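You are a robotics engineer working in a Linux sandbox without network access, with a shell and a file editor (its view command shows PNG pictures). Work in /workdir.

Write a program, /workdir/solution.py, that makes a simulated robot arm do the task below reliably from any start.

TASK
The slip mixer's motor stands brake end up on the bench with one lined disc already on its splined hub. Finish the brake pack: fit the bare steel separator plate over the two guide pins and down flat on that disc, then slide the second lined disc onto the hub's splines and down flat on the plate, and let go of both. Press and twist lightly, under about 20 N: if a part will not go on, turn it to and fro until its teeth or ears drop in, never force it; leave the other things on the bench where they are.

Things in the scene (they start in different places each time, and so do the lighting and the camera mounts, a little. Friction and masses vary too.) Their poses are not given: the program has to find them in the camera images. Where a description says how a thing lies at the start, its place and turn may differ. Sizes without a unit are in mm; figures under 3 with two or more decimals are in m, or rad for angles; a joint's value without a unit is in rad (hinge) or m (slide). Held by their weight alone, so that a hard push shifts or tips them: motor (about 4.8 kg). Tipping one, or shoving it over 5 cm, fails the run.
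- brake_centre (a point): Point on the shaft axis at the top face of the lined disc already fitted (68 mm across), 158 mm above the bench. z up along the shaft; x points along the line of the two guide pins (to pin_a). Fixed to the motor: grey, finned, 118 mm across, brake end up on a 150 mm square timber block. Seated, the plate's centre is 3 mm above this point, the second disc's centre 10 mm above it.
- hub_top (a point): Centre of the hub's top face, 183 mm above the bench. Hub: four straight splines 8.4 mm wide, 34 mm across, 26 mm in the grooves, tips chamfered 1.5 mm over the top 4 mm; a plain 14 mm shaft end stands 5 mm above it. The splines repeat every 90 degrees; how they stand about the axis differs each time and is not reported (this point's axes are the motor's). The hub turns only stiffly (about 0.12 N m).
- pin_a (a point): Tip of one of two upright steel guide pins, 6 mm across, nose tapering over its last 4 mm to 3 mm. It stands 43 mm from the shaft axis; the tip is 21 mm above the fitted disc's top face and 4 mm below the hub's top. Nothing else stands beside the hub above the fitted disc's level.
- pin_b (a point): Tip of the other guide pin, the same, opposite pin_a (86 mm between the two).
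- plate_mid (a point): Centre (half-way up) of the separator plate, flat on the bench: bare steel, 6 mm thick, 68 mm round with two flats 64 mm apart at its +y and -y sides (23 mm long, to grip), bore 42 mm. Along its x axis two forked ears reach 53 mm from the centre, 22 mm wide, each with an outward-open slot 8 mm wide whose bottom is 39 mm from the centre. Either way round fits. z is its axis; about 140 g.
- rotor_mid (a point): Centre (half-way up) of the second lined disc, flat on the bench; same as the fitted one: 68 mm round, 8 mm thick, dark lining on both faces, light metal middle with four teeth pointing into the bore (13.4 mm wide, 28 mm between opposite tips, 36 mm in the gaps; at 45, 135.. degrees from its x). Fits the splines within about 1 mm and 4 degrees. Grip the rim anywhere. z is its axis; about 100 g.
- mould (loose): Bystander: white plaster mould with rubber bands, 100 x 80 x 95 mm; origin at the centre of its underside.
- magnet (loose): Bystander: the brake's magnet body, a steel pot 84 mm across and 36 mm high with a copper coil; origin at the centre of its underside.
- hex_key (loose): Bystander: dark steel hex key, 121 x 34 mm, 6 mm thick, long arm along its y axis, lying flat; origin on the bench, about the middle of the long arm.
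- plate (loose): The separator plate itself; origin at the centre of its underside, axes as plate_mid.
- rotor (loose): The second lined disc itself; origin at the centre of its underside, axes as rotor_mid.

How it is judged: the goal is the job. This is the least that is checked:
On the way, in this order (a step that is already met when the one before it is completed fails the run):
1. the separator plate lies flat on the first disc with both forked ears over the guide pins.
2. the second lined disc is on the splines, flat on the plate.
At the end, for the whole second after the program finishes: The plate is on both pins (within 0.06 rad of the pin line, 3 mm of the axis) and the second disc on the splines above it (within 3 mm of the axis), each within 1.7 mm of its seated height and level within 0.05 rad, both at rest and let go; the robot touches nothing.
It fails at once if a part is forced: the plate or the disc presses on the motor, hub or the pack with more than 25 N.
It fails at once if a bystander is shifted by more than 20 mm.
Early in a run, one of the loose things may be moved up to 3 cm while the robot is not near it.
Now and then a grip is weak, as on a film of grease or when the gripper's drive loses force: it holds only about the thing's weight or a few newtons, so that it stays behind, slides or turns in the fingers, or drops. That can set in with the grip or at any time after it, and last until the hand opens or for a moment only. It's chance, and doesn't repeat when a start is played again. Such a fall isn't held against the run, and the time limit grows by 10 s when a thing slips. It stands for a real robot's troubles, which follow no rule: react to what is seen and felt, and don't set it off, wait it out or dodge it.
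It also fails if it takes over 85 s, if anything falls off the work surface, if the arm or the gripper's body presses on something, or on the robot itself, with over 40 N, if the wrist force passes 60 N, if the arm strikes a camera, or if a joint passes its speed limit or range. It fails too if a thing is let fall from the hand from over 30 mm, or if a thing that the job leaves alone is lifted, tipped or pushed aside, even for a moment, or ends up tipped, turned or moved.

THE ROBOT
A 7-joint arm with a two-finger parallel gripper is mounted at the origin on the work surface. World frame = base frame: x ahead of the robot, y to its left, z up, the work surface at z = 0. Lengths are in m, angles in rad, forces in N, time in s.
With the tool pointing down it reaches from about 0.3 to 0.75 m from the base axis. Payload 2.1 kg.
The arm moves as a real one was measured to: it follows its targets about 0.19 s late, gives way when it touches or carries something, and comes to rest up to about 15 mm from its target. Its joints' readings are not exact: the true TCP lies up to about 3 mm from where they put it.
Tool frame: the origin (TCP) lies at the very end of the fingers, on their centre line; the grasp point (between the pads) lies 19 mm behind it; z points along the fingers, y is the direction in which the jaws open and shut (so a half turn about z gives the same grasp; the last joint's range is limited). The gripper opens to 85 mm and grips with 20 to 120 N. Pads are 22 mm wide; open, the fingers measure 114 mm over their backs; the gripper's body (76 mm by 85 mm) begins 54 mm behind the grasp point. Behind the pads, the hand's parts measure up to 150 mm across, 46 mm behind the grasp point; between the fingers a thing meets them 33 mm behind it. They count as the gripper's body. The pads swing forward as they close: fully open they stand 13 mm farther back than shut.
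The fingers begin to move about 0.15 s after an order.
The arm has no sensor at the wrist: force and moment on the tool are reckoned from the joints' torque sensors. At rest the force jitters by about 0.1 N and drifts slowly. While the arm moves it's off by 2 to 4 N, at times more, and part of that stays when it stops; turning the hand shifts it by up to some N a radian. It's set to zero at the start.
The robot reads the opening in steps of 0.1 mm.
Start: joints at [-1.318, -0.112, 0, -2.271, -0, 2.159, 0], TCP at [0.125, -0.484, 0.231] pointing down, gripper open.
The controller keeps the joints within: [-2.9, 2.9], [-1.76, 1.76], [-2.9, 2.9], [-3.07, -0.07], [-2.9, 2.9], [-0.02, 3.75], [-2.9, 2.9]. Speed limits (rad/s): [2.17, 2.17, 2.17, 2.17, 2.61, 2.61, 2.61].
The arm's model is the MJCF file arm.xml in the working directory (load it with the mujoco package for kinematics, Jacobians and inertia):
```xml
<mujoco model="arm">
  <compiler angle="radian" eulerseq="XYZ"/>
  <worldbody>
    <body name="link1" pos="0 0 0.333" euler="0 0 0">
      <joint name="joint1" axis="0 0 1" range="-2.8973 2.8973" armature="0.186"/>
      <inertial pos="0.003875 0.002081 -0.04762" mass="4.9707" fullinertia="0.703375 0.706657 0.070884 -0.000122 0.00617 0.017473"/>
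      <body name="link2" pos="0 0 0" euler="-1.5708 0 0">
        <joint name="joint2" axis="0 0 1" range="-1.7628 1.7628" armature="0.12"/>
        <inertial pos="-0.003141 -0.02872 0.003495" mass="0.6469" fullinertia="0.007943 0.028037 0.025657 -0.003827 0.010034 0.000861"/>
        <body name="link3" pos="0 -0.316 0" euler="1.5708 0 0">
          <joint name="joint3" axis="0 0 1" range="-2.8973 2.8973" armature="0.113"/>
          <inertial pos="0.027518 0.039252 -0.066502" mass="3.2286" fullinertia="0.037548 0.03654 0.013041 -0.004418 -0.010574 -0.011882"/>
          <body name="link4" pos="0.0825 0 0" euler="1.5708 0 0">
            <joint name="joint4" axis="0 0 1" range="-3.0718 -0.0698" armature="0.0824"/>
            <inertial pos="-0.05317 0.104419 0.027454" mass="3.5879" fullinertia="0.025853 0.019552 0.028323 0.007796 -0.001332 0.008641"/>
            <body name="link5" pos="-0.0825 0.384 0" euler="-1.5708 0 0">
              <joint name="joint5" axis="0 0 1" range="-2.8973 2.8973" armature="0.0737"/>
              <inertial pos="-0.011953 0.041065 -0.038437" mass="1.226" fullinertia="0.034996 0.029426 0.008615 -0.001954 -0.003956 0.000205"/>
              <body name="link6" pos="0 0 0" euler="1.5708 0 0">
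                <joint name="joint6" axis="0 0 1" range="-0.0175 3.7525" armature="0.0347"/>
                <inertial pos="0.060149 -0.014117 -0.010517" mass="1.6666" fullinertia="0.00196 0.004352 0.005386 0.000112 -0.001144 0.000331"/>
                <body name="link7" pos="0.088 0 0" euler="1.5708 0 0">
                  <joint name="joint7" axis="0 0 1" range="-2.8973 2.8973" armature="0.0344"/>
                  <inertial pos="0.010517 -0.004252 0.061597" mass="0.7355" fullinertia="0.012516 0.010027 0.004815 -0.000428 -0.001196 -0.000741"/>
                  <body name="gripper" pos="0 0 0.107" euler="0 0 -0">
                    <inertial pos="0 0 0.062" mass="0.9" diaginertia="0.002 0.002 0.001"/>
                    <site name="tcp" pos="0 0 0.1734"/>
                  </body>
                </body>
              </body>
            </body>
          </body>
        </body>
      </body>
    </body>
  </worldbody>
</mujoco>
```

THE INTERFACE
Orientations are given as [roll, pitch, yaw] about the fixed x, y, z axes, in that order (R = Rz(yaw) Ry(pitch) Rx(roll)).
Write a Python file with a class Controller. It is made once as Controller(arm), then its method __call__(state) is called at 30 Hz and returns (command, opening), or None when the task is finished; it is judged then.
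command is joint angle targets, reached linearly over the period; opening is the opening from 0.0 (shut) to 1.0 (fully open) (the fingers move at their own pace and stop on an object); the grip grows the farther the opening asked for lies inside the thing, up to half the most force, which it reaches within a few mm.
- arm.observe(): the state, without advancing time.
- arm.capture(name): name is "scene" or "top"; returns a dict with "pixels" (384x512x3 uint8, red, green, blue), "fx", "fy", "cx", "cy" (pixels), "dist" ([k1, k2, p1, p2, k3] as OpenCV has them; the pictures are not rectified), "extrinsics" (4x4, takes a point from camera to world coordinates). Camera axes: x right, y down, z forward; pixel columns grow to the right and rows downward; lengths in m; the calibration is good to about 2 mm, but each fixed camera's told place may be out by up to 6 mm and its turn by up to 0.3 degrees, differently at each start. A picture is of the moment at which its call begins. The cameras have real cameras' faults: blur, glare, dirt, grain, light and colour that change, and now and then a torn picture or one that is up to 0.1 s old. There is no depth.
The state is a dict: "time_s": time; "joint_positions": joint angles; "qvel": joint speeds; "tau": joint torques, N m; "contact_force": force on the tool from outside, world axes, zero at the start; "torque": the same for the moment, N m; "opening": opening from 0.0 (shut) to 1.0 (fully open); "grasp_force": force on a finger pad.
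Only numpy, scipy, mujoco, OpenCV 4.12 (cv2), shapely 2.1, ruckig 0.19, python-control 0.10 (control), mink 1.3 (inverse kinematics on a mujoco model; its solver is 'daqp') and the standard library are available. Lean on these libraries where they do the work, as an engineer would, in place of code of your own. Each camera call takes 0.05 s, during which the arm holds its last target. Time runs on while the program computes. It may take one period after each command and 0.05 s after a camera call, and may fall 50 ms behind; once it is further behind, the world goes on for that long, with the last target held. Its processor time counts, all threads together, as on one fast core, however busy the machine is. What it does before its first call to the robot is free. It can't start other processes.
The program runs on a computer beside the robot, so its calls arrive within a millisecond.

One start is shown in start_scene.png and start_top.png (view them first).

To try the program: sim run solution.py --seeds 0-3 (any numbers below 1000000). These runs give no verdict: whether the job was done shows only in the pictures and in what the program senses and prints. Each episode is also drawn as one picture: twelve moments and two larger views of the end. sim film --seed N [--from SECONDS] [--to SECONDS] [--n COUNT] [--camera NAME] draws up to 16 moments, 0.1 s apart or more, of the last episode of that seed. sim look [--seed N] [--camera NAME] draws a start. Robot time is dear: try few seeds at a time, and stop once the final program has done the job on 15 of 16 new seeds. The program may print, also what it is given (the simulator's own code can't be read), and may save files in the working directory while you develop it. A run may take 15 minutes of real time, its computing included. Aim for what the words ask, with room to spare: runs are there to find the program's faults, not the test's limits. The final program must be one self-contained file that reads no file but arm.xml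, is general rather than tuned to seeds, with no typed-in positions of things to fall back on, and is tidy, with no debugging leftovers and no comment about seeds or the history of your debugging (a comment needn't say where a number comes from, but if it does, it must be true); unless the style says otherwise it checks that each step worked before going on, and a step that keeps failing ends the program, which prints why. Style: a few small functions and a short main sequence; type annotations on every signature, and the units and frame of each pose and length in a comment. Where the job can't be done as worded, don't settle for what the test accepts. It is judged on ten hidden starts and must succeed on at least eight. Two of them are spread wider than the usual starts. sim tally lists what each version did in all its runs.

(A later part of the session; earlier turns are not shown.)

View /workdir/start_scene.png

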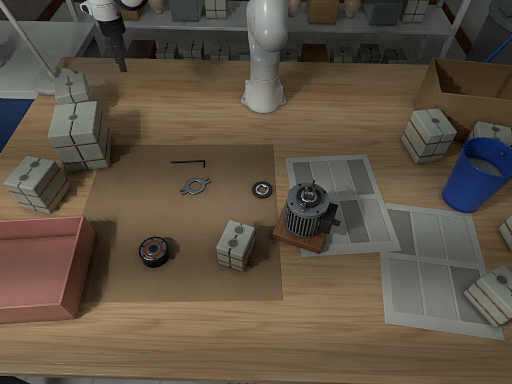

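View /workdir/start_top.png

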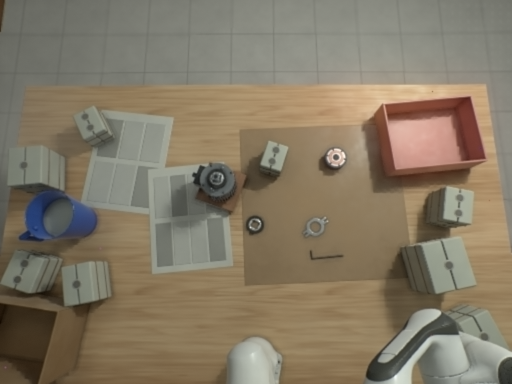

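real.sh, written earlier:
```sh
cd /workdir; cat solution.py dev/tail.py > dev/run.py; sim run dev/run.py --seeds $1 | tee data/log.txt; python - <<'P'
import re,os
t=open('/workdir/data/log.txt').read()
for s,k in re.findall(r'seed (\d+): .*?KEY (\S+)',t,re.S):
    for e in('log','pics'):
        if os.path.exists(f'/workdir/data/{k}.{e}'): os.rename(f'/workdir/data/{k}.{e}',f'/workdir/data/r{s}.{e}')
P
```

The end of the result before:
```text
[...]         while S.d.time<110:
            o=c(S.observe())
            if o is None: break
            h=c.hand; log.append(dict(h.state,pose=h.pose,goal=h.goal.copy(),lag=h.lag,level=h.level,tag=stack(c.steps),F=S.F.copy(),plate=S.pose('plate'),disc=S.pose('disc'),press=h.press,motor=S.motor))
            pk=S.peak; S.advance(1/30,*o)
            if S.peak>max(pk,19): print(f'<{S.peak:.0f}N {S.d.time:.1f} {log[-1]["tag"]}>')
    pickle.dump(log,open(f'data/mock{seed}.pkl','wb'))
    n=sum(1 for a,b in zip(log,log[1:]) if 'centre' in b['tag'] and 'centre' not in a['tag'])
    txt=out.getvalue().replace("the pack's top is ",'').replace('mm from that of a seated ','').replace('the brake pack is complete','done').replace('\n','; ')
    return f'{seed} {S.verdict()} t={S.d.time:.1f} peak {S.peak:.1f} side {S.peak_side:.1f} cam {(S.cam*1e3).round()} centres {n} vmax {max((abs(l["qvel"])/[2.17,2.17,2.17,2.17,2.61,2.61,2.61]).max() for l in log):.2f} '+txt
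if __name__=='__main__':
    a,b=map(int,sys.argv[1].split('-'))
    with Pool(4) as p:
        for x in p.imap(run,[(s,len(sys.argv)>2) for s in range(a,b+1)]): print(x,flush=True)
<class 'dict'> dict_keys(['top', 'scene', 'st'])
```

```bash
cd /workdir && python - <<'P'
import pickle,sys,numpy as np
sys.path.insert(0,'.')
import solution as S
np.set_printoptions(precision=1,suppress=True,linewidth=200)
for s in (7,9,8):
    L=pickle.load(open(f'data/r{s}.log','rb')); print('==',s)
    E=[e for e in L if e['time_s']<20 and 'land/set_down' in e['tag'] and e['level']<0.182]
    for e in E[::3]: print(f"{e['time_s']:.2f}",e['tag'][-6:],(e['pose'][:2]-E[0]['pose'][:2])*1e3,f"lv {e['level']*1e3:.1f} pr {e['press']:.1f} lag {e['lag'][2]*1e3:.1f}",e['contact_force']-E[0]['contact_force'])
sys.path.insert(0,'dev')
from common import load
D=[]
for s in range(20):
    d=load(s); V=[S.View(d[n]['frames'][:3]) for n in ('top','scene')]
    P=S.find_motor(V); D.append((P[1]-P[0])[:2]*1e3)
print(np.array(D).T, np.std(D,0))
P
```

```text
== 7
11.07 /touch [0. 0.] lv 181.7 pr 0.0 lag -0.0 [0. 0. 0.]
11.18 /touch [0.1 0. ] lv 179.8 pr 0.0 lag -0.1 [ 0.2 -0.3  0.2]
11.28 /touch [0.1 0. ] lv 178.3 pr 0.0 lag -0.0 [ 0.1 -0.5  0.3]
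11.38 /touch [0.3 0.1] lv 176.1 pr 0.0 lag -0.6 [ 0.2 -1.2  2. ]
11.47 n/sink [1.2 0.1] lv 175.6 pr 5.6 lag -0.0 [ 1.3 -2.1  0.8]
11.57 n/sink [ 1.3 -0.3] lv 173.4 pr 5.4 lag 0.0 [ 3.  -2.2  1.1]
11.68 n/sink [ 1.5 -1.9] lv 170.1 pr 4.3 lag -0.0 [ 2.3 -2.2 -0.5]
11.78 n/sink [ 1.5 -2. ] lv 167.2 pr 4.0 lag -0.0 [ 2.2 -1.9  0.4]
11.88 n/sink [ 1.4 -2.2] lv 165.8 pr 4.5 lag 0.0 [ 1.7 -0.8  0.5]
11.97 n/sink [ 1.5 -2.1] lv 163.8 pr 4.4 lag 0.0 [ 1.8 -1.3  0.1]
12.07 n/sink [ 1.4 -2.1] lv 162.5 pr 5.1 lag 0.0 [ 1.2 -1.8  2.6]
12.18 n/sink [ 1.5 -2.1] lv 162.2 pr 6.2 lag 0.0 [ 0.5 -2.1  3.3]
12.28 n/sink [ 1.5 -2.1] lv 161.8 pr 7.2 lag -0.0 [ 0.4 -2.2  4.2]
12.38 n/sink [ 1.4 -2.1] lv 161.4 pr 8.4 lag 0.0 [ 0.4 -2.1  5.5]
12.47 n/sink [ 1.4 -2. ] lv 161.1 pr 9.6 lag 0.0 [ 0.5 -2.1  6. ]
12.57 n/sink [ 1.3 -2. ] lv 160.9 pr 10.0 lag 0.0 [ 0.3 -1.9  6.9]
12.68 n/sink [ 1.2 -2. ] lv 160.6 pr 10.0 lag 0.0 [ 1.1 -1.3  7.9]
12.78 n/sink [ 1.4 -2. ] lv 160.5 pr 10.0 lag -0.0 [-0.6 -1.9  8.5]
12.88 n/sink [ 1.4 -2. ] lv 160.4 pr 10.0 lag 0.0 [-0.1 -1.6  9. ]
12.97 n/sink [ 1.4 -2. ] lv 160.4 pr 10.0 lag 0.0 [-0.5 -1.7  9.1]
13.07 n/sink [ 1.4 -2. ] lv 160.4 pr 10.0 lag -0.0 [-0.4 -1.7  9. ]
== 9
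13.38 /touch [0. 0.] lv 181.5 pr 0.0 lag -0.1 [0. 0. 0.]
13.48 /touch [0. 0.] lv 179.5 pr 0.0 lag -0.1 [ 0.2  0.4 -0.2]
13.58 /touch [ 0.2 -0.1] lv 177.9 pr 0.0 lag -0.5 [-0.1 -0.3  0.8]
13.68 /touch [ 0.5 -0.4] lv 177.0 pr 0.0 lag -1.5 [ 0.4 -0.9  1.6]
13.78 /touch [ 0.4 -0.4] lv 175.4 pr 0.0 lag -2.0 [ 0.7 -1.   0.5]
13.88 /touch [ 0.4 -0.4] lv 172.0 pr 0.0 lag -1.0 [ 0.6 -1.1  2. ]
13.98 n/sink [ 0.6 -0.4] lv 171.1 pr 5.5 lag -0.0 [-0.2 -1.8  2.7]
14.08 n/sink [ 0.5 -0.4] lv 170.8 pr 6.6 lag 0.0 [ 0.1 -1.2  4.1]
14.18 n/sink [ 0.5 -0.6] lv 169.7 pr 7.1 lag 0.0 [0.2 0.1 4.5]
14.28 n/sink [ 0.5 -0.6] lv 168.9 pr 8.0 lag 0.0 [-0.6 -0.2  5.3]
14.38 n/sink [ 0.8 -2.7] lv 167.2 pr 7.8 lag 0.0 [ 1.5  0.2 -0. ]
14.48 n/sink [ 0.8 -2.5] lv 162.0 pr 5.6 lag -0.0 [ 3.  -3.9  4. ]
14.58 n/sink [ 1.2 -2.6] lv 160.4 pr 6.5 lag 0.0 [ 0.5 -1.6  5.8]
14.68 n/sink [ 1.1 -2.6] lv 160.4 pr 7.8 lag -0.0 [ 0.8 -1.8  6.3]
14.78 n/sink [ 1.2 -2.6] lv 160.2 pr 9.0 lag 0.0 [ 0.  -1.9  8.5]
14.88 n/sink [ 1.2 -2.6] lv 159.8 pr 10.0 lag -0.0 [ 0.4 -1.6  9.4]
14.98 n/sink [ 1.1 -2.6] lv 159.8 pr 10.0 lag -0.0 [ 0.5 -1.5  9.2]
15.08 n/sink [ 1.2 -2.6] lv 159.6 pr 10.0 lag 0.0 [ 0.6 -1.3  9.9]
15.18 n/sink [ 1.2 -2.6] lv 159.5 pr 10.0 lag -0.0 [ 0.8 -1.5 10.1]
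15.28 n/sink [ 1.2 -2.6] lv 159.5 pr 10.0 lag -0.0 [ 1.  -1.5 10.2]
== 8
14.02 /touch [0. 0.] lv 181.8 pr 0.0 lag -0.1 [0. 0. 0.]
14.12 /touch [0. 0.] lv 179.8 pr 0.0 lag -0.1 [-0.2  0.2  0.1]
14.22 /touch [0.2 0.1] lv 178.5 pr 0.0 lag -0.9 [-0.7 -0.3  2.7]
14.32 n/sink [0.6 0.3] lv 178.5 pr 6.2 lag 0.0 [-1.  -0.6  3.5]
14.42 n/sink [0.1 0.6] lv 177.5 pr 6.7 lag 0.0 [-0.2  0.6  2.9]
14.52 n/sink [-0.8  1.5] lv 174.7 pr 6.1 lag 0.0 [0.9 1.6 1.2]
14.62 n/sink [-0.4  2.1] lv 172.5 pr 6.1 lag -0.0 [1.3 3.6 0.1]
14.72 n/sink [-0.5  2.4] lv 170.5 pr 5.9 lag 0.0 [0.7 1.4 0.9]
14.82 n/sink [-0.3  2.5] lv 167.5 pr 5.3 lag 0.0 [-0.1  1.6  0.3]
14.92 n/sink [-0.6  2.4] lv 165.3 pr 5.4 lag -0.0 [ 1.6  2.6 -0. ]
15.02 n/sink [-0.5  2.5] lv 163.4 pr 5.2 lag 0.0 [ 0.3  2.2 -0.2]
15.12 n/sink [-0.4  2.4] lv 161.1 pr 5.2 lag -0.0 [-0.8  2.1  1. ]
15.22 n/sink [-0.5  2.5] lv 159.5 pr 5.4 lag -0.0 [-0.6  2.   1.6]
15.32 n/sink [-0.3  2.5] lv 158.1 pr 5.9 lag 0.0 [-2.4  1.2  4.6]
15.42 n/sink [-0.4  2.5] lv 158.0 pr 7.3 lag 0.0 [-2.1  1.5  6.6]
15.52 n/sink [-0.4  2.5] lv 158.0 pr 8.6 lag 0.0 [-2.3  1.2  7.2]
15.62 n/sink [-0.4  2.5] lv 158.0 pr 9.9 lag -0.0 [-2.3  1.4  7.4]
15.72 n/sink [-0.4  2.5] lv 157.9 pr 10.0 lag 0.0 [-2.5  1.4  8.8]
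[[-12.6  10.6  -5.    3.9  -2.6   1.4   5.9  -0.2  10.4  -8.8   3.2   5.1   7.8  -3.6   3.7   4.   11.6  12.6   9.2  -5. ]
 [  0.4 -10.2   2.7   1.4   2.3  -2.7   0.8   4.1  -1.    1.1   5.8  -4.2  -4.8  -2.7  -2.   -1.7   8.1  -6.7   2.1  -3.3]] [6.9 4.2]
```

```bash
cd /workdir && cp solution.py dev/v8_backup.py && python - <<'P'
p='solution.py'; s=open(p).read()
def rep(a,b):
    global s
    assert s.count(a)==1,(s.count(a),a)
    s=s.replace(a,b)
rep('''        """Bring `part` down around the shaft end. True if it goes straight to its seat."""
''','''        """Bring `part` down around the shaft end, no lower than the hub's top.

        Any lower, an ear that is not yet centred could meet a pin and tilt the plate in the pads.
        """
''')
rep('''        if (yield from self.set_down(part)):
            return True
        if hand.level < SHAFT_LEVEL - 0.002:
            return False
''','''        yield from hand.lower(HUB_LEVEL)
        if hand.level < SHAFT_LEVEL - 0.002:
            return
''')
rep('''                return (yield from self.set_down(part))
        raise''','''                yield from hand.lower(HUB_LEVEL)
                return
        raise''')
rep('''        if (yield from self.land(part)):
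            if part is PLATE:  # the middle of its play on the pins places the axis for the disc
                yield from hand.rise(hand.pose[2] + 0.002, NEAR)
                yield from self.halve(heading(hand.goal[3] + np.pi / 2), 0.007)
                self.note_centred()
                yield from self.sink(part)
            return
''','''        yield from self.land(part)
''')
rep('''        if self.centred is None:
            return
        carried''','''        if self.centred is None:
            return
        carried''')
rep("np.ptp(poses[:, :2], axis=0).max() > 0.03","np.ptp(poses[:, :2], axis=0).max() > 0.04")
open(p,'w').write(s)
P
sed -n '/def land/,/def feel_pack/p' solution.py
export OMP_NUM_THREADS=1 OPENBLAS_NUM_THREADS=1; timeout 1500 python dev/m1.py 100-111 2>&1 | tail -20; timeout 1500 python dev/m1.py 112-127 weak 2>&1 | tail -20
```

```text
    def land(self, part: Part) -> Steps:
        """Bring `part` down around the shaft end, no lower than the hub's top.

        Any lower, an ear that is not yet centred could meet a pin and tilt the plate in the pads.
        """
        hand = self.hand
        above = SHAFT_LEVEL + 0.007 + hand.datum - tips_behind(part.opening)  # m, TCP
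        if part is PLATE:
            yield from self.recheck_motor()
        yield from self.travel(np.r_[self.axis, above, self.pin_yaw])
        hand.check_firm()
        yield from hand.lower(HUB_LEVEL)
        if hand.level < SHAFT_LEVEL - 0.002:
            return
        for angle in self.pin_yaw + np.arange(5) * np.pi / 2:  # it is on top of the shaft, or has slid
            if (yield from self.slide(part, self.axis + 0.009 * heading(angle), self.pin_yaw)):
                yield from hand.lower(HUB_LEVEL)
                return
        raise Failed(f"the {part.name} will not pass the shaft end")

    def halve(self, direction: Array, reach: float) -> Steps:
        """Feel for a stop within `reach` (m) either way along `direction`, and go midway.

        Returns the distance (m) between the stops.
        """
        hand, start, stops = self.hand, self.hand.goal.copy(), []
        for side in (1, -1):
            stop = yield from hand.touch(np.r_[hand.goal[:2] + side * reach * direction, start[2]])
            if stop is None:
                yield from hand.touch(start[:3])
                raise Failed("the part meets nothing sideways")
            stops.append((stop[:2] - start[:2]) @ direction)
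        yield from hand.move(start + np.r_[np.mean(stops) * direction, 0.0, 0.0], NEAR)
        return stops[0] - stops[1]

    def centre(self, part: Part) -> Steps:
        """Feel the shaft end from four sides with the bore, and stop midway."""
        for direction in turn(self.hand.goal[3] + self.teeth).T:
            span = yield from self.halve(direction, 2 * part.play + 0.005)
        if part is DISC and abs(span - 2 * part.play) > 0.003:
            raise Failed("the disc has shifted in the fingers")
        self.note_centred()

    def note_centred(self) -> None:
        """Place the axis from the hand's pose with a part centred on it.

        The jaws centre a part only along their own line, so the axis lies somewhere on the
        hand's x axis. Two such lines at different yaws cross on it.
        """
        hand, ahead = self.hand, 0.0
        x_axis = heading(hand.goal[3])
        tcp = hand.goal[:2] - hand.model.site("tcp").pos[0] * x_axis  # m, (x, y)
        if self.centred is not None and abs(np.sin(hand.goal[3] - self.centred[2])) > 0.5:
            ahead = np.linalg.solve(np.column_stack([x_axis, heading(self.centred[2])]), self.centred[:2] - tcp)[0]
        ahead = np.clip(ahead, -0.015, 0.015)  # m; the pads hold nothing farther out
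        self.centred, self.axis = np.r_[tcp, hand.goal[3]], tcp + ahead * x_axis
        hand.pivot(ahead)

    def calibrate(self) -> None:
        """Correct the cameras by where the plate was felt to be centred.

        Their error shifts the motor, and also the plate along the pads when it is picked up.
        """
        if self.centred is None:
            return
        carried = np.outer(heading(self.centred[2]), heading(self.source[3]))  # error to shift in the hand
        effect = np.eye(2) - carried
        error = np.linalg.solve(effect.T @ effect + 0.2 * np.eye(2), effect.T @ (self.centred[:2] - self.motor[:2]))
        if np.linalg.norm(error) < 0.012:  # m; more than this is not the cameras' doing
            self.eyes.correction[:2] = error
            self.axis = self.centred[:2] + carried @ error

    def fit(self, part: Part) -> Steps:
        """Work the held part down onto its seat."""
        hand, height = self.hand, 0.0
        yield from self.land(part)
        for side in (1, -1, 1, -1):
            if hand.level < HUB_LEVEL - 0.008:
                raise Failed(f"the {part.name} sticks part way down")
            first, *others = self.pin_yaw + side * np.array(part.sweep)
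            height = max(height, hand.pose[2] + 0.0018)  # m, TCP: just clear of what it rested on
            yield from hand.rise(height, NEAR)
            yield from hand.move([*hand.goal[:3], first], NEAR)
            yield from self.centre(part)
            yield from hand.move([*self.axis, height, first], NEAR)
            if (yield from self.set_down(part)):
                return
            for yaw in others:
                while (yield from self.slide(part, self.axis, yaw)):
                    if (yield from self.sink(part)):
                        return
        raise Failed(f"the {part.name} will not drop in")

    def feel_pack(self, part: Part) -> Steps:
100 True t=76.7 peak 13.2 side 8.4 cam [-0. 11.] centres 5 vmax 0.61 -0.4 plate; -0.3 disc; done; 
101 True t=60.1 peak 13.3 side 5.6 cam [7. 8.] centres 3 vmax 0.60 -0.1 plate; -0.0 disc; done; 
102 True t=51.1 peak 10.7 side 5.3 cam [-4.  2.] centres 2 vmax 0.50 -0.3 plate; -0.0 disc; done; 
103 True t=58.9 peak 15.3 side 15.0 cam [-6.  0.] centres 3 vmax 0.53 -0.3 plate; -0.3 disc; done; 
104 True t=52.5 peak 10.9 side 6.0 cam [ 2. -1.] centres 2 vmax 0.57 -0.3 plate; -0.3 disc; done; 
105 True t=53.1 peak 10.6 side 8.6 cam [-2. -8.] centres 2 vmax 0.63 -0.2 plate; -0.4 disc; done; 
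106 True t=51.1 peak 15.3 side 6.7 cam [-1.  1.] centres 2 vmax 0.56 -0.1 plate; -0.4 disc; done; 
107 True t=54.6 peak 10.7 side 6.3 cam [ 3. -4.] centres 2 vmax 0.47 -0.2 plate; -0.1 disc; done; 
108 True t=63.4 peak 14.9 side 14.9 cam [7. 1.] centres 3 vmax 0.46 -0.2 plate; +0.1 disc; done; 
109 True t=53.9 peak 14.6 side 8.5 cam [-3.  4.] centres 2 vmax 0.65 -0.4 plate; -0.4 disc; done; 
110 True t=63.2 peak 13.8 side 12.3 cam [2. 3.] centres 3 vmax 0.68 -0.3 plate; -0.5 disc; done; 
111 True t=61.6 peak 13.8 side 9.9 cam [3. 7.] centres 3 vmax 0.55 -0.7 plate; -0.7 disc; done; 
/workdir/dev/mock.py:74: RuntimeWarning: invalid value encountered in arccos
  b=s.d.body(name); R=b.xmat.reshape(3,3); return np.r_[b.xpos,np.arctan2(R[1,0],R[0,0]),np.arccos(min(1,R[2,2]))]
112 True t=64.0 peak 10.6 side 8.3 cam [  5. -10.] centres 2 vmax 0.50 -0.4 plate; [weak 36.9 99.0 0.3 fetch/rise]; the grip is not firm; -0.4 disc; done; 
113 True t=50.0 peak 11.7 side 11.2 cam [ 1. -2.] centres 2 vmax 0.64 -0.1 plate; [weak 33.0 0.3 0.6 fetch/rise]; -0.0 disc; done; 
114 True t=58.7 peak 13.7 side 6.2 cam [2. 2.] centres 3 vmax 0.46 -0.3 plate; [weak 37.9 0.3 0.6 fit]; -0.2 disc; done; 
115 False t=63.8 peak 11.0 side 8.6 cam [ 0. -3.] centres 2 vmax 0.46 [weak 11.2 0.3 0.3 fit/land/recheck_motor/travel]; the part slipped out of the fingers; -0.2 plate; -0.2 disc; done; 
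116 True t=60.0 peak 12.3 side 8.6 cam [-8. -4.] centres 2 vmax 0.47 -0.1 plate; [weak 33.9 1.0 2.0 fetch/rise]; the grip is not firm; -0.3 disc; done; 
117 True t=52.5 peak 12.2 side 6.1 cam [-1. -3.] centres 2 vmax 0.47 -0.0 plate; [weak 38.2 1.0 0.6 fit/land/lower/touch]; +0.2 disc; done; 
118 True t=73.1 peak 9.8 side 7.4 cam [-1.  6.] centres 3 vmax 0.53 -0.2 plate; [weak 38.2 99.0 1.0 fit/land/lower/touch]; the part meets nothing sideways; -0.2 disc; done; 
119 True t=54.2 peak 9.7 side 6.1 cam [-2. -4.] centres 2 vmax 0.69 -0.4 plate; [weak 36.4 1.0 2.0 fit/land/travel]; +0.7 disc; done; 
120 True t=49.5 peak 10.7 side 7.2 cam [-3.  3.] centres 2 vmax 0.52 -0.2 plate; [weak 32.8 0.3 2.0 fetch/rise]; +0.0 disc; done; 
121 True t=49.9 peak 12.3 side 8.2 cam [-7.  7.] centres 2 vmax 0.47 the plate has moved; -0.0 plate; [weak 32.7 0.3 2.0 fetch/rise]; -0.1 disc; done; 
122 True t=55.1 peak 13.1 side 9.7 cam [ 3. -4.] centres 2 vmax 0.61 -0.2 plate; [weak 34.9 0.3 2.0 fetch/rise]; -0.2 disc; done; 
123 True t=53.7 peak 11.2 side 11.1 cam [ 7. -1.] centres 2 vmax 0.50 [weak 14.1 0.3 1.0 fit/centre/halve/touch]; -0.1 plate; -0.1 disc; done; 
124 True t=66.9 peak 11.7 side 6.4 cam [-2.  4.] centres 3 vmax 0.47 -0.1 plate; [weak 33.7 99.0 1.0 fetch/rise]; the grip is not firm; -0.1 disc; done; 
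125 True t=62.3 peak 11.2 side 8.8 cam [-8. -1.] centres 2 vmax 0.61 -1.2 plate; [weak 35.0 1.0 1.0 fetch/rise]; the grip is not firm; -0.3 disc; done; 
126 True t=54.1 peak 10.5 side 6.3 cam [1. 8.] centres 2 vmax 0.69 -0.9 plate; [weak 35.5 0.3 2.0 fetch/rise]; -0.3 disc; done; 
127 True t=50.8 peak 12.7 side 8.9 cam [-6.  5.] centres 2 vmax 0.48 -0.0 plate; [weak 37.8 0.3 2.0 fit]; +0.0 disc; done;
```

```bash
cd /workdir && python - <<'P'
import pickle,numpy as np
np.set_printoptions(precision=3,suppress=True)
L=pickle.load(open('data/mock115.pkl','rb')); print(L[-1]['plate'],L[-1]['disc'],L[-1]['motor'])
P
bash dev/real.sh 110; python dev/an.py 110
```

```text
[0.583 0.257 0.164 0.069 3.142] [0.582 0.256 0.164 0.523 0.   ] [0.583 0.257 0.062]
seed 110: ran (56.03 s, 0.15 s of it while the program computed)
  peaks (forces smoothed over 0.04 s; joint_speed as a share of its limit): {'wrist_N': 8.07, 'joint_speed': 0.59}
  printed:
    KEY k0.335831
    the motor has moved
    the pack's top is -0.9 mm from that of a seated plate
    the pack's top is -0.7 mm from that of a seated disc
    the brake pack is complete
seed 110 drawn, picture: /workdir/pics/film_48_110.png
1 run
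== 110
7.3 fetch/lower/touch [ 567.39 -357.5 ] yaw 76.8 lvl -0.8 datum 0.0 op 1.000
8.3 fetch/grip [ 568.8  -358.47] yaw 76.8 lvl 0.8 datum 0.8 op 0.717
14.8 fit/land/lower/touch [499.84 227.16] yaw 0.1 lvl 182.7 datum 0.8 op 0.717
      hit [519.08 226.98] lvl 184.3
      hit [490.58 227.21] lvl 184.8
      hit [504.44 241.53] lvl 184.5
      hit [504.69 212.91] lvl 184.6
22.3 centred [504.83 227.25] yaw 0.1 ahead 0.00 lvl 184.8
24.1 fit/set_down/lower/touch [504.93 227.67] yaw 0.0 lvl 158.4 datum 0.8 op 0.717
24.6 fit/set_down/sink [505.14 227.72] yaw 0.1 lvl 158.1 datum 0.8 op 0.717
28.1 take_stock/feel_pack/lower/touch [505.15 227.04] yaw 0.1 lvl 163.1 datum 0.8 op 0.560
34.4 fetch/lower/touch [ 485.85 -121.81] yaw -0.0 lvl -1.4 datum 0.8 op 1.000
35.4 fetch/grip [ 487.65 -122.27] yaw -0.0 lvl -0.2 datum 0.6 op 0.760
39.7 fit/land/lower/touch [504.78 226.73] yaw 0.1 lvl 183.1 datum 0.6 op 0.759
      hit [505.41 236.63] lvl 185.0
      hit [503.7  222.01] lvl 185.1
      hit [497.23 231.  ] lvl 185.2
      hit [511.74 228.85] lvl 184.6
45.9 centred [504.38 229.33] yaw 48.2 ahead -2.80 lvl 185.2
      hit [504.54 229.75] lvl 185.2
46.5 fit/set_down/lower/touch [504.49 229.37] yaw 48.2 lvl 183.0 datum 0.6 op 0.759
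48.9 fit/slide [505.01 226.7 ] yaw -8.4 lvl 181.3 datum 0.6 op 0.759
50.3 fit/sink [504.94 226.78] yaw -9.8 lvl 163.9 datum 0.6 op 0.759
53.5 take_stock/feel_pack/lower/touch [502.57 227.37] yaw -9.8 lvl 171.3 datum 0.6 op 0.560
```

```bash
cd /workdir && sim run solution.py --seeds 200-203 | tee data/final_d.txt; sim tally | tail -1
```

```text
seed 200: ran (54.09 s, 0.31 s of it while the program computed)
  peaks (forces smoothed over 0.04 s; joint_speed as a share of its limit): {'wrist_N': 8.16, 'joint_speed': 0.56}
  printed:
    the motor has moved
    the pack's top is -0.7 mm from that of a seated plate
    the pack's top is -0.7 mm from that of a seated disc
    the brake pack is complete
seed 201: ran (51.65 s, 0.4 s of it while the program computed)
  peaks (forces smoothed over 0.04 s; joint_speed as a share of its limit): {'wrist_N': 9.31, 'joint_speed': 0.5}
  printed:
    the motor has moved
    the pack's top is -0.7 mm from that of a seated plate
    the pack's top is -0.6 mm from that of a seated disc
    the brake pack is complete
seed 202: ran (54.56 s, 0.44 s of it while the program computed)
  peaks (forces smoothed over 0.04 s; joint_speed as a share of its limit): {'wrist_N': 9.3, 'joint_speed': 0.47}
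  printed:
    the pack's top is -0.8 mm from that of a seated plate
    the pack's top is -0.5 mm from that of a seated disc
    the brake pack is complete
seed 203: ran (55.96 s, 0.51 s of it while the program computed)
  peaks (forces smoothed over 0.04 s; joint_speed as a share of its limit): {'wrist_N': 7.86, 'joint_speed': 0.5}
  printed:
    the plate has moved
    the pack's top is -0.4 mm from that of a seated plate
    the pack's top is -0.7 mm from that of a seated disc
    the brake pack is complete
seed 200 drawn, picture: /workdir/pics/film_52_200.png
seed 201 drawn, picture: /workdir/pics/film_52_201.png
seed 202 drawn, picture: /workdir/pics/film_52_202.png
seed 203 drawn, picture: /workdir/pics/film_52_203.png
4 run
version 11, solution.py as it stands: 4 runs, on seeds 200-203; peak wrist force 9 N, highest fall 0 mm, largest shift of a thing to be left alone 0 mm
```

```bash
cd /workdir && sim run solution.py --seeds 204-207 | tee data/final_e.txt; sim tally | tail -1
```

```text
seed 204: ran (62.09 s, 0.61 s of it while the program computed)
  peaks (forces smoothed over 0.04 s; joint_speed as a share of its limit): {'wrist_N': 8.28, 'joint_speed': 0.46}
  printed:
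    the grip is not firm
    the pack's top is -0.6 mm from that of a seated plate
    the pack's top is -0.8 mm from that of a seated disc
    the brake pack is complete
seed 205: ran (53.27 s, 0.38 s of it while the program computed)
  peaks (forces smoothed over 0.04 s; joint_speed as a share of its limit): {'wrist_N': 9.51, 'joint_speed': 0.47}
  printed:
    the pack's top is -0.6 mm from that of a seated plate
    the pack's top is -0.7 mm from that of a seated disc
    the brake pack is complete
seed 206: ran (53.65 s, 0.53 s of it while the program computed)
  peaks (forces smoothed over 0.04 s; joint_speed as a share of its limit): {'wrist_N': 9.64, 'joint_speed': 0.49}
  printed:
    the plate has moved
    the pack's top is -0.7 mm from that of a seated plate
    the pack's top is -0.7 mm from that of a seated disc
    the brake pack is complete
seed 207: ran (57.71 s, 0.29 s of it while the program computed)
  peaks (forces smoothed over 0.04 s; joint_speed as a share of its limit): {'wrist_N': 7.91, 'joint_speed': 0.51}
  printed:
    the plate has moved
    the pack's top is -0.6 mm from that of a seated plate
    the pack's top is -0.5 mm from that of a seated disc
    the brake pack is complete
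seed 204 drawn, picture: /workdir/pics/film_56_204.png
seed 205 drawn, picture: /workdir/pics/film_56_205.png
seed 206 drawn, picture: /workdir/pics/film_56_206.png
seed 207 drawn, picture: /workdir/pics/film_56_207.png
4 run
version 11, solution.py as it stands: 8 runs, on seeds 200-207; peak wrist force 10 N, highest fall 0 mm, largest shift of a thing to be left alone 0 mm
```

```bash
cd /workdir && sim run solution.py --seeds 208-211 | tee data/final_f.txt; sim tally | tail -1
```

```text
seed 208: ran (52.49 s, 0.28 s of it while the program computed)
  peaks (forces smoothed over 0.04 s; joint_speed as a share of its limit): {'wrist_N': 8.09, 'joint_speed': 0.47}
  printed:
    the pack's top is -0.7 mm from that of a seated plate
    the pack's top is -0.5 mm from that of a seated disc
    the brake pack is complete
seed 209: ran (55.23 s, 0.35 s of it while the program computed)
  peaks (forces smoothed over 0.04 s; joint_speed as a share of its limit): {'wrist_N': 7.64, 'joint_speed': 0.47}
  printed:
    the plate has moved
    the pack's top is -0.9 mm from that of a seated plate
    the pack's top is -0.7 mm from that of a seated disc
    the brake pack is complete
seed 210: ran (53.59 s, 0.17 s of it while the program computed)
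  peaks (forces smoothed over 0.04 s; joint_speed as a share of its limit): {'wrist_N': 8.62, 'joint_speed': 0.47}
  printed:
    the motor has moved
    the pack's top is -0.6 mm from that of a seated plate
    the pack's top is -0.5 mm from that of a seated disc
    the brake pack is complete
seed 211: ran (52.21 s, 0.19 s of it while the program computed)
  peaks (forces smoothed over 0.04 s; joint_speed as a share of its limit): {'wrist_N': 8.01, 'joint_speed': 0.46}
  printed:
    the motor has moved
    the pack's top is -0.8 mm from that of a seated plate
    the pack's top is -0.4 mm from that of a seated disc
    the brake pack is complete
seed 208 drawn, picture: /workdir/pics/film_60_208.png
seed 209 drawn, picture: /workdir/pics/film_60_209.png
seed 210 drawn, picture: /workdir/pics/film_60_210.png
seed 211 drawn, picture: /workdir/pics/film_60_211.png
4 run
version 11, solution.py as it stands: 12 runs, on seeds 200-211; peak wrist force 10 N, highest fall 0 mm, largest shift of a thing to be left alone 0 mm
```

```bash
cd /workdir && sim run solution.py --seeds 212-215 | tee data/final_g.txt; sim tally
```

```text
seed 212: ran (54.68 s, 0.27 s of it while the program computed)
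  peaks (forces smoothed over 0.04 s; joint_speed as a share of its limit): {'wrist_N': 9.78, 'joint_speed': 0.49}
  printed:
    the pack's top is -0.5 mm from that of a seated plate
    the pack's top is -0.4 mm from that of a seated disc
    the brake pack is complete
seed 213: ran (57.02 s, 0.5 s of it while the program computed)
  peaks (forces smoothed over 0.04 s; joint_speed as a share of its limit): {'wrist_N': 8.13, 'joint_speed': 0.57}
  printed:
    the motor has moved
    the pack's top is -0.4 mm from that of a seated plate
    the pack's top is -0.6 mm from that of a seated disc
    the brake pack is complete
seed 214: ran (53.29 s, 0.38 s of it while the program computed)
  peaks (forces smoothed over 0.04 s; joint_speed as a share of its limit): {'wrist_N': 8.59, 'joint_speed': 0.57}
  printed:
    the motor has moved
    the pack's top is -0.5 mm from that of a seated plate
    the pack's top is -0.5 mm from that of a seated disc
    the brake pack is complete
seed 215: ran (55.71 s, 0.33 s of it while the program computed)
  peaks (forces smoothed over 0.04 s; joint_speed as a share of its limit): {'wrist_N': 8.93, 'joint_speed': 0.47}
  printed:
    the plate has moved
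    the pack's top is -0.5 mm from that of a seated plate
    the pack's top is -0.5 mm from that of a seated disc
    the brake pack is complete
seed 212 drawn, picture: /workdir/pics/film_64_212.png
seed 213 drawn, picture: /workdir/pics/film_64_213.png
seed 214 drawn, picture: /workdir/pics/film_64_214.png
seed 215 drawn, picture: /workdir/pics/film_64_215.png
4 run
version 1, dev/grab.py: 1 runs, on seeds 0; peak wrist force 0 N, highest fall 0 mm, largest shift of a thing to be left alone 0 mm
version 2, dev/grab.py: 19 runs, on seeds 1-19; peak wrist force 0 N, highest fall 0 mm, largest shift of a thing to be left alone 0 mm
version 3, dev/exp1.py: 1 runs, on seeds 0; peak wrist force 18 N, highest fall 0 mm, largest shift of a thing to be left alone 0 mm
version 4, dev/run.py: 1 runs, on seeds 0; peak wrist force 16 N, highest fall 0 mm, largest shift of a thing to be left alone 0 mm
version 5, dev/run.py: 4 runs, on seeds 1-4; peak wrist force 10 N, highest fall 0 mm, largest shift of a thing to be left alone 0 mm
version 6, dev/run.py: 4 runs, on seeds 2,5-7; peak wrist force 9 N, highest fall 1 mm, largest shift of a thing to be left alone 0 mm
version 7, dev/run.py: 4 runs, on seeds 2,5,8-9; peak wrist force 10 N, highest fall 0 mm, largest shift of a thing to be left alone 0 mm
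version 8, solution.py: 12 runs, on seeds 100-111; peak wrist force 11 N, highest fall 0 mm, largest shift of a thing to be left alone 0 mm
version 9, dev/run.py: 1 runs, on seeds 110; peak wrist force 8 N, highest fall 0 mm, largest shift of a thing to be left alone 0 mm
version 10, dev/run.py: 1 runs, on seeds 110; peak wrist force 8 N, highest fall 0 mm, largest shift of a thing to be left alone 0 mm
version 11, solution.py as it stands: 16 runs, on seeds 200-215; peak wrist force 10 N, highest fall 0 mm, largest shift of a thing to be left alone 0 mm
```

```bash
cd /workdir && python - <<'P'
import cv2,glob,numpy as np
T=[];W=[]
for s in range(200,216):
    im=cv2.imread(glob.glob(f'pics/film_*_{s}.png')[0])
    c=cv2.resize(im[800:1000,890:1110],None,fx=2.2,fy=2.2,interpolation=cv2.INTER_CUBIC); c=cv2.convertScaleAbs(c,alpha=1.25)
    cv2.putText(c,str(s),(5,25),0,.8,(0,0,255),2); T.append(c)
    w=cv2.resize(im[760:1100,640:1160],None,fx=.9,fy=.9,interpolation=cv2.INTER_AREA); cv2.putText(w,str(s),(5,25),0,.8,(0,0,255),2); W.append(w)
cv2.imwrite('data/a.png',np.vstack([np.hstack(T[i:i+4]) for i in range(0,16,4)]))
cv2.imwrite('data/b.png',np.vstack([np.hstack(W[i:i+4]) for i in range(0,16,4)]))
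P
grep -nE "seed|debug|TODO|open\(|pickle" solution.py; wc -l solution.py
```

View /workdir/data/a.png

View /workdir/data/b.png

```text
834 solution.py
```

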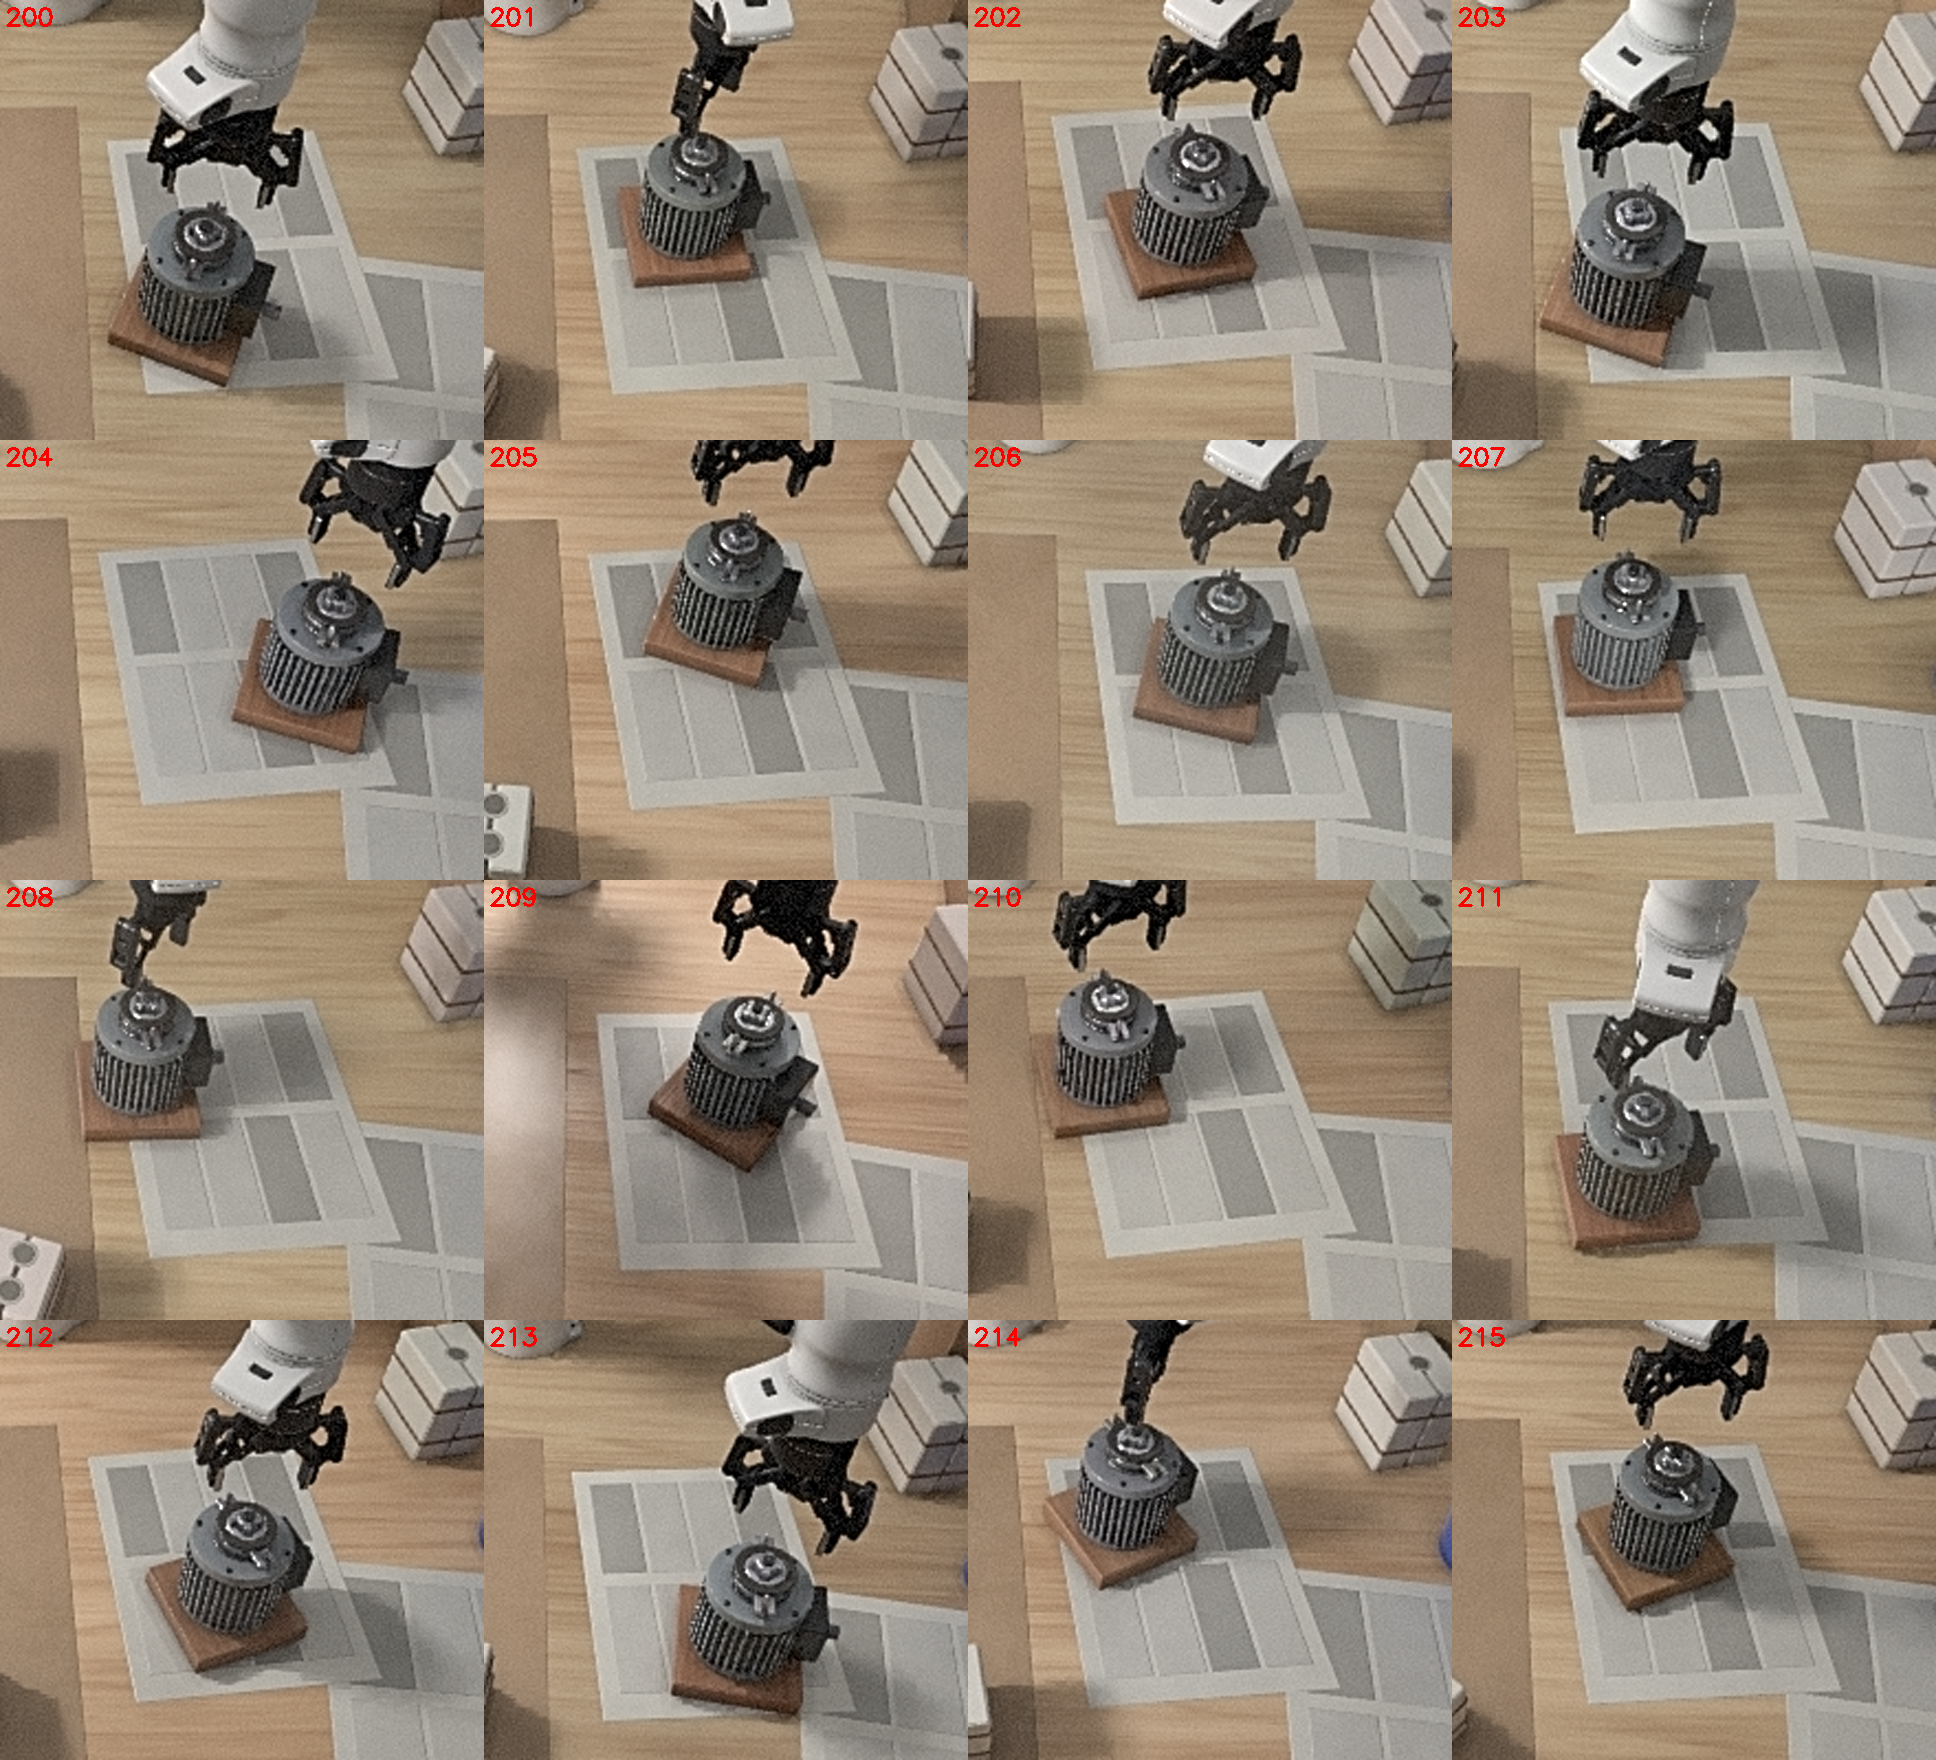

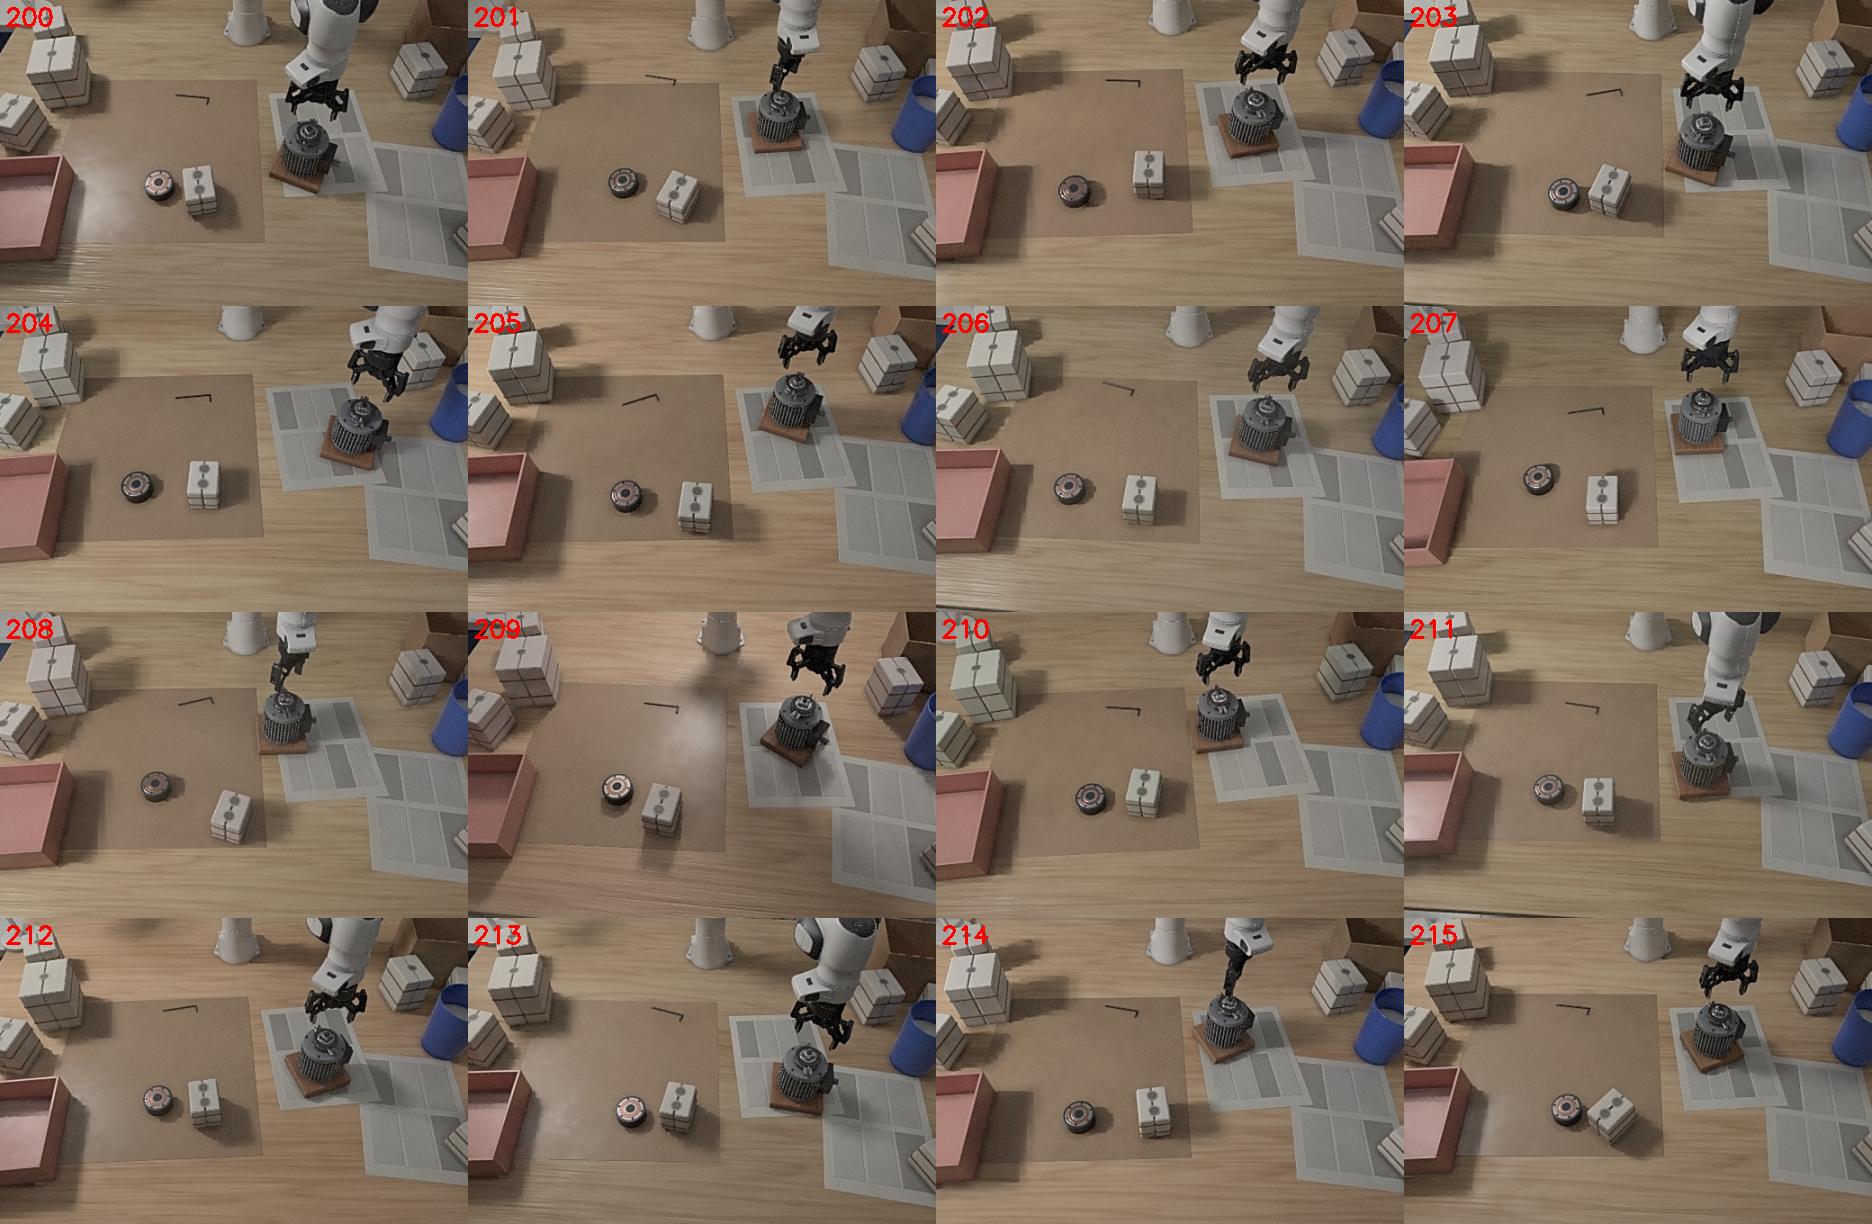

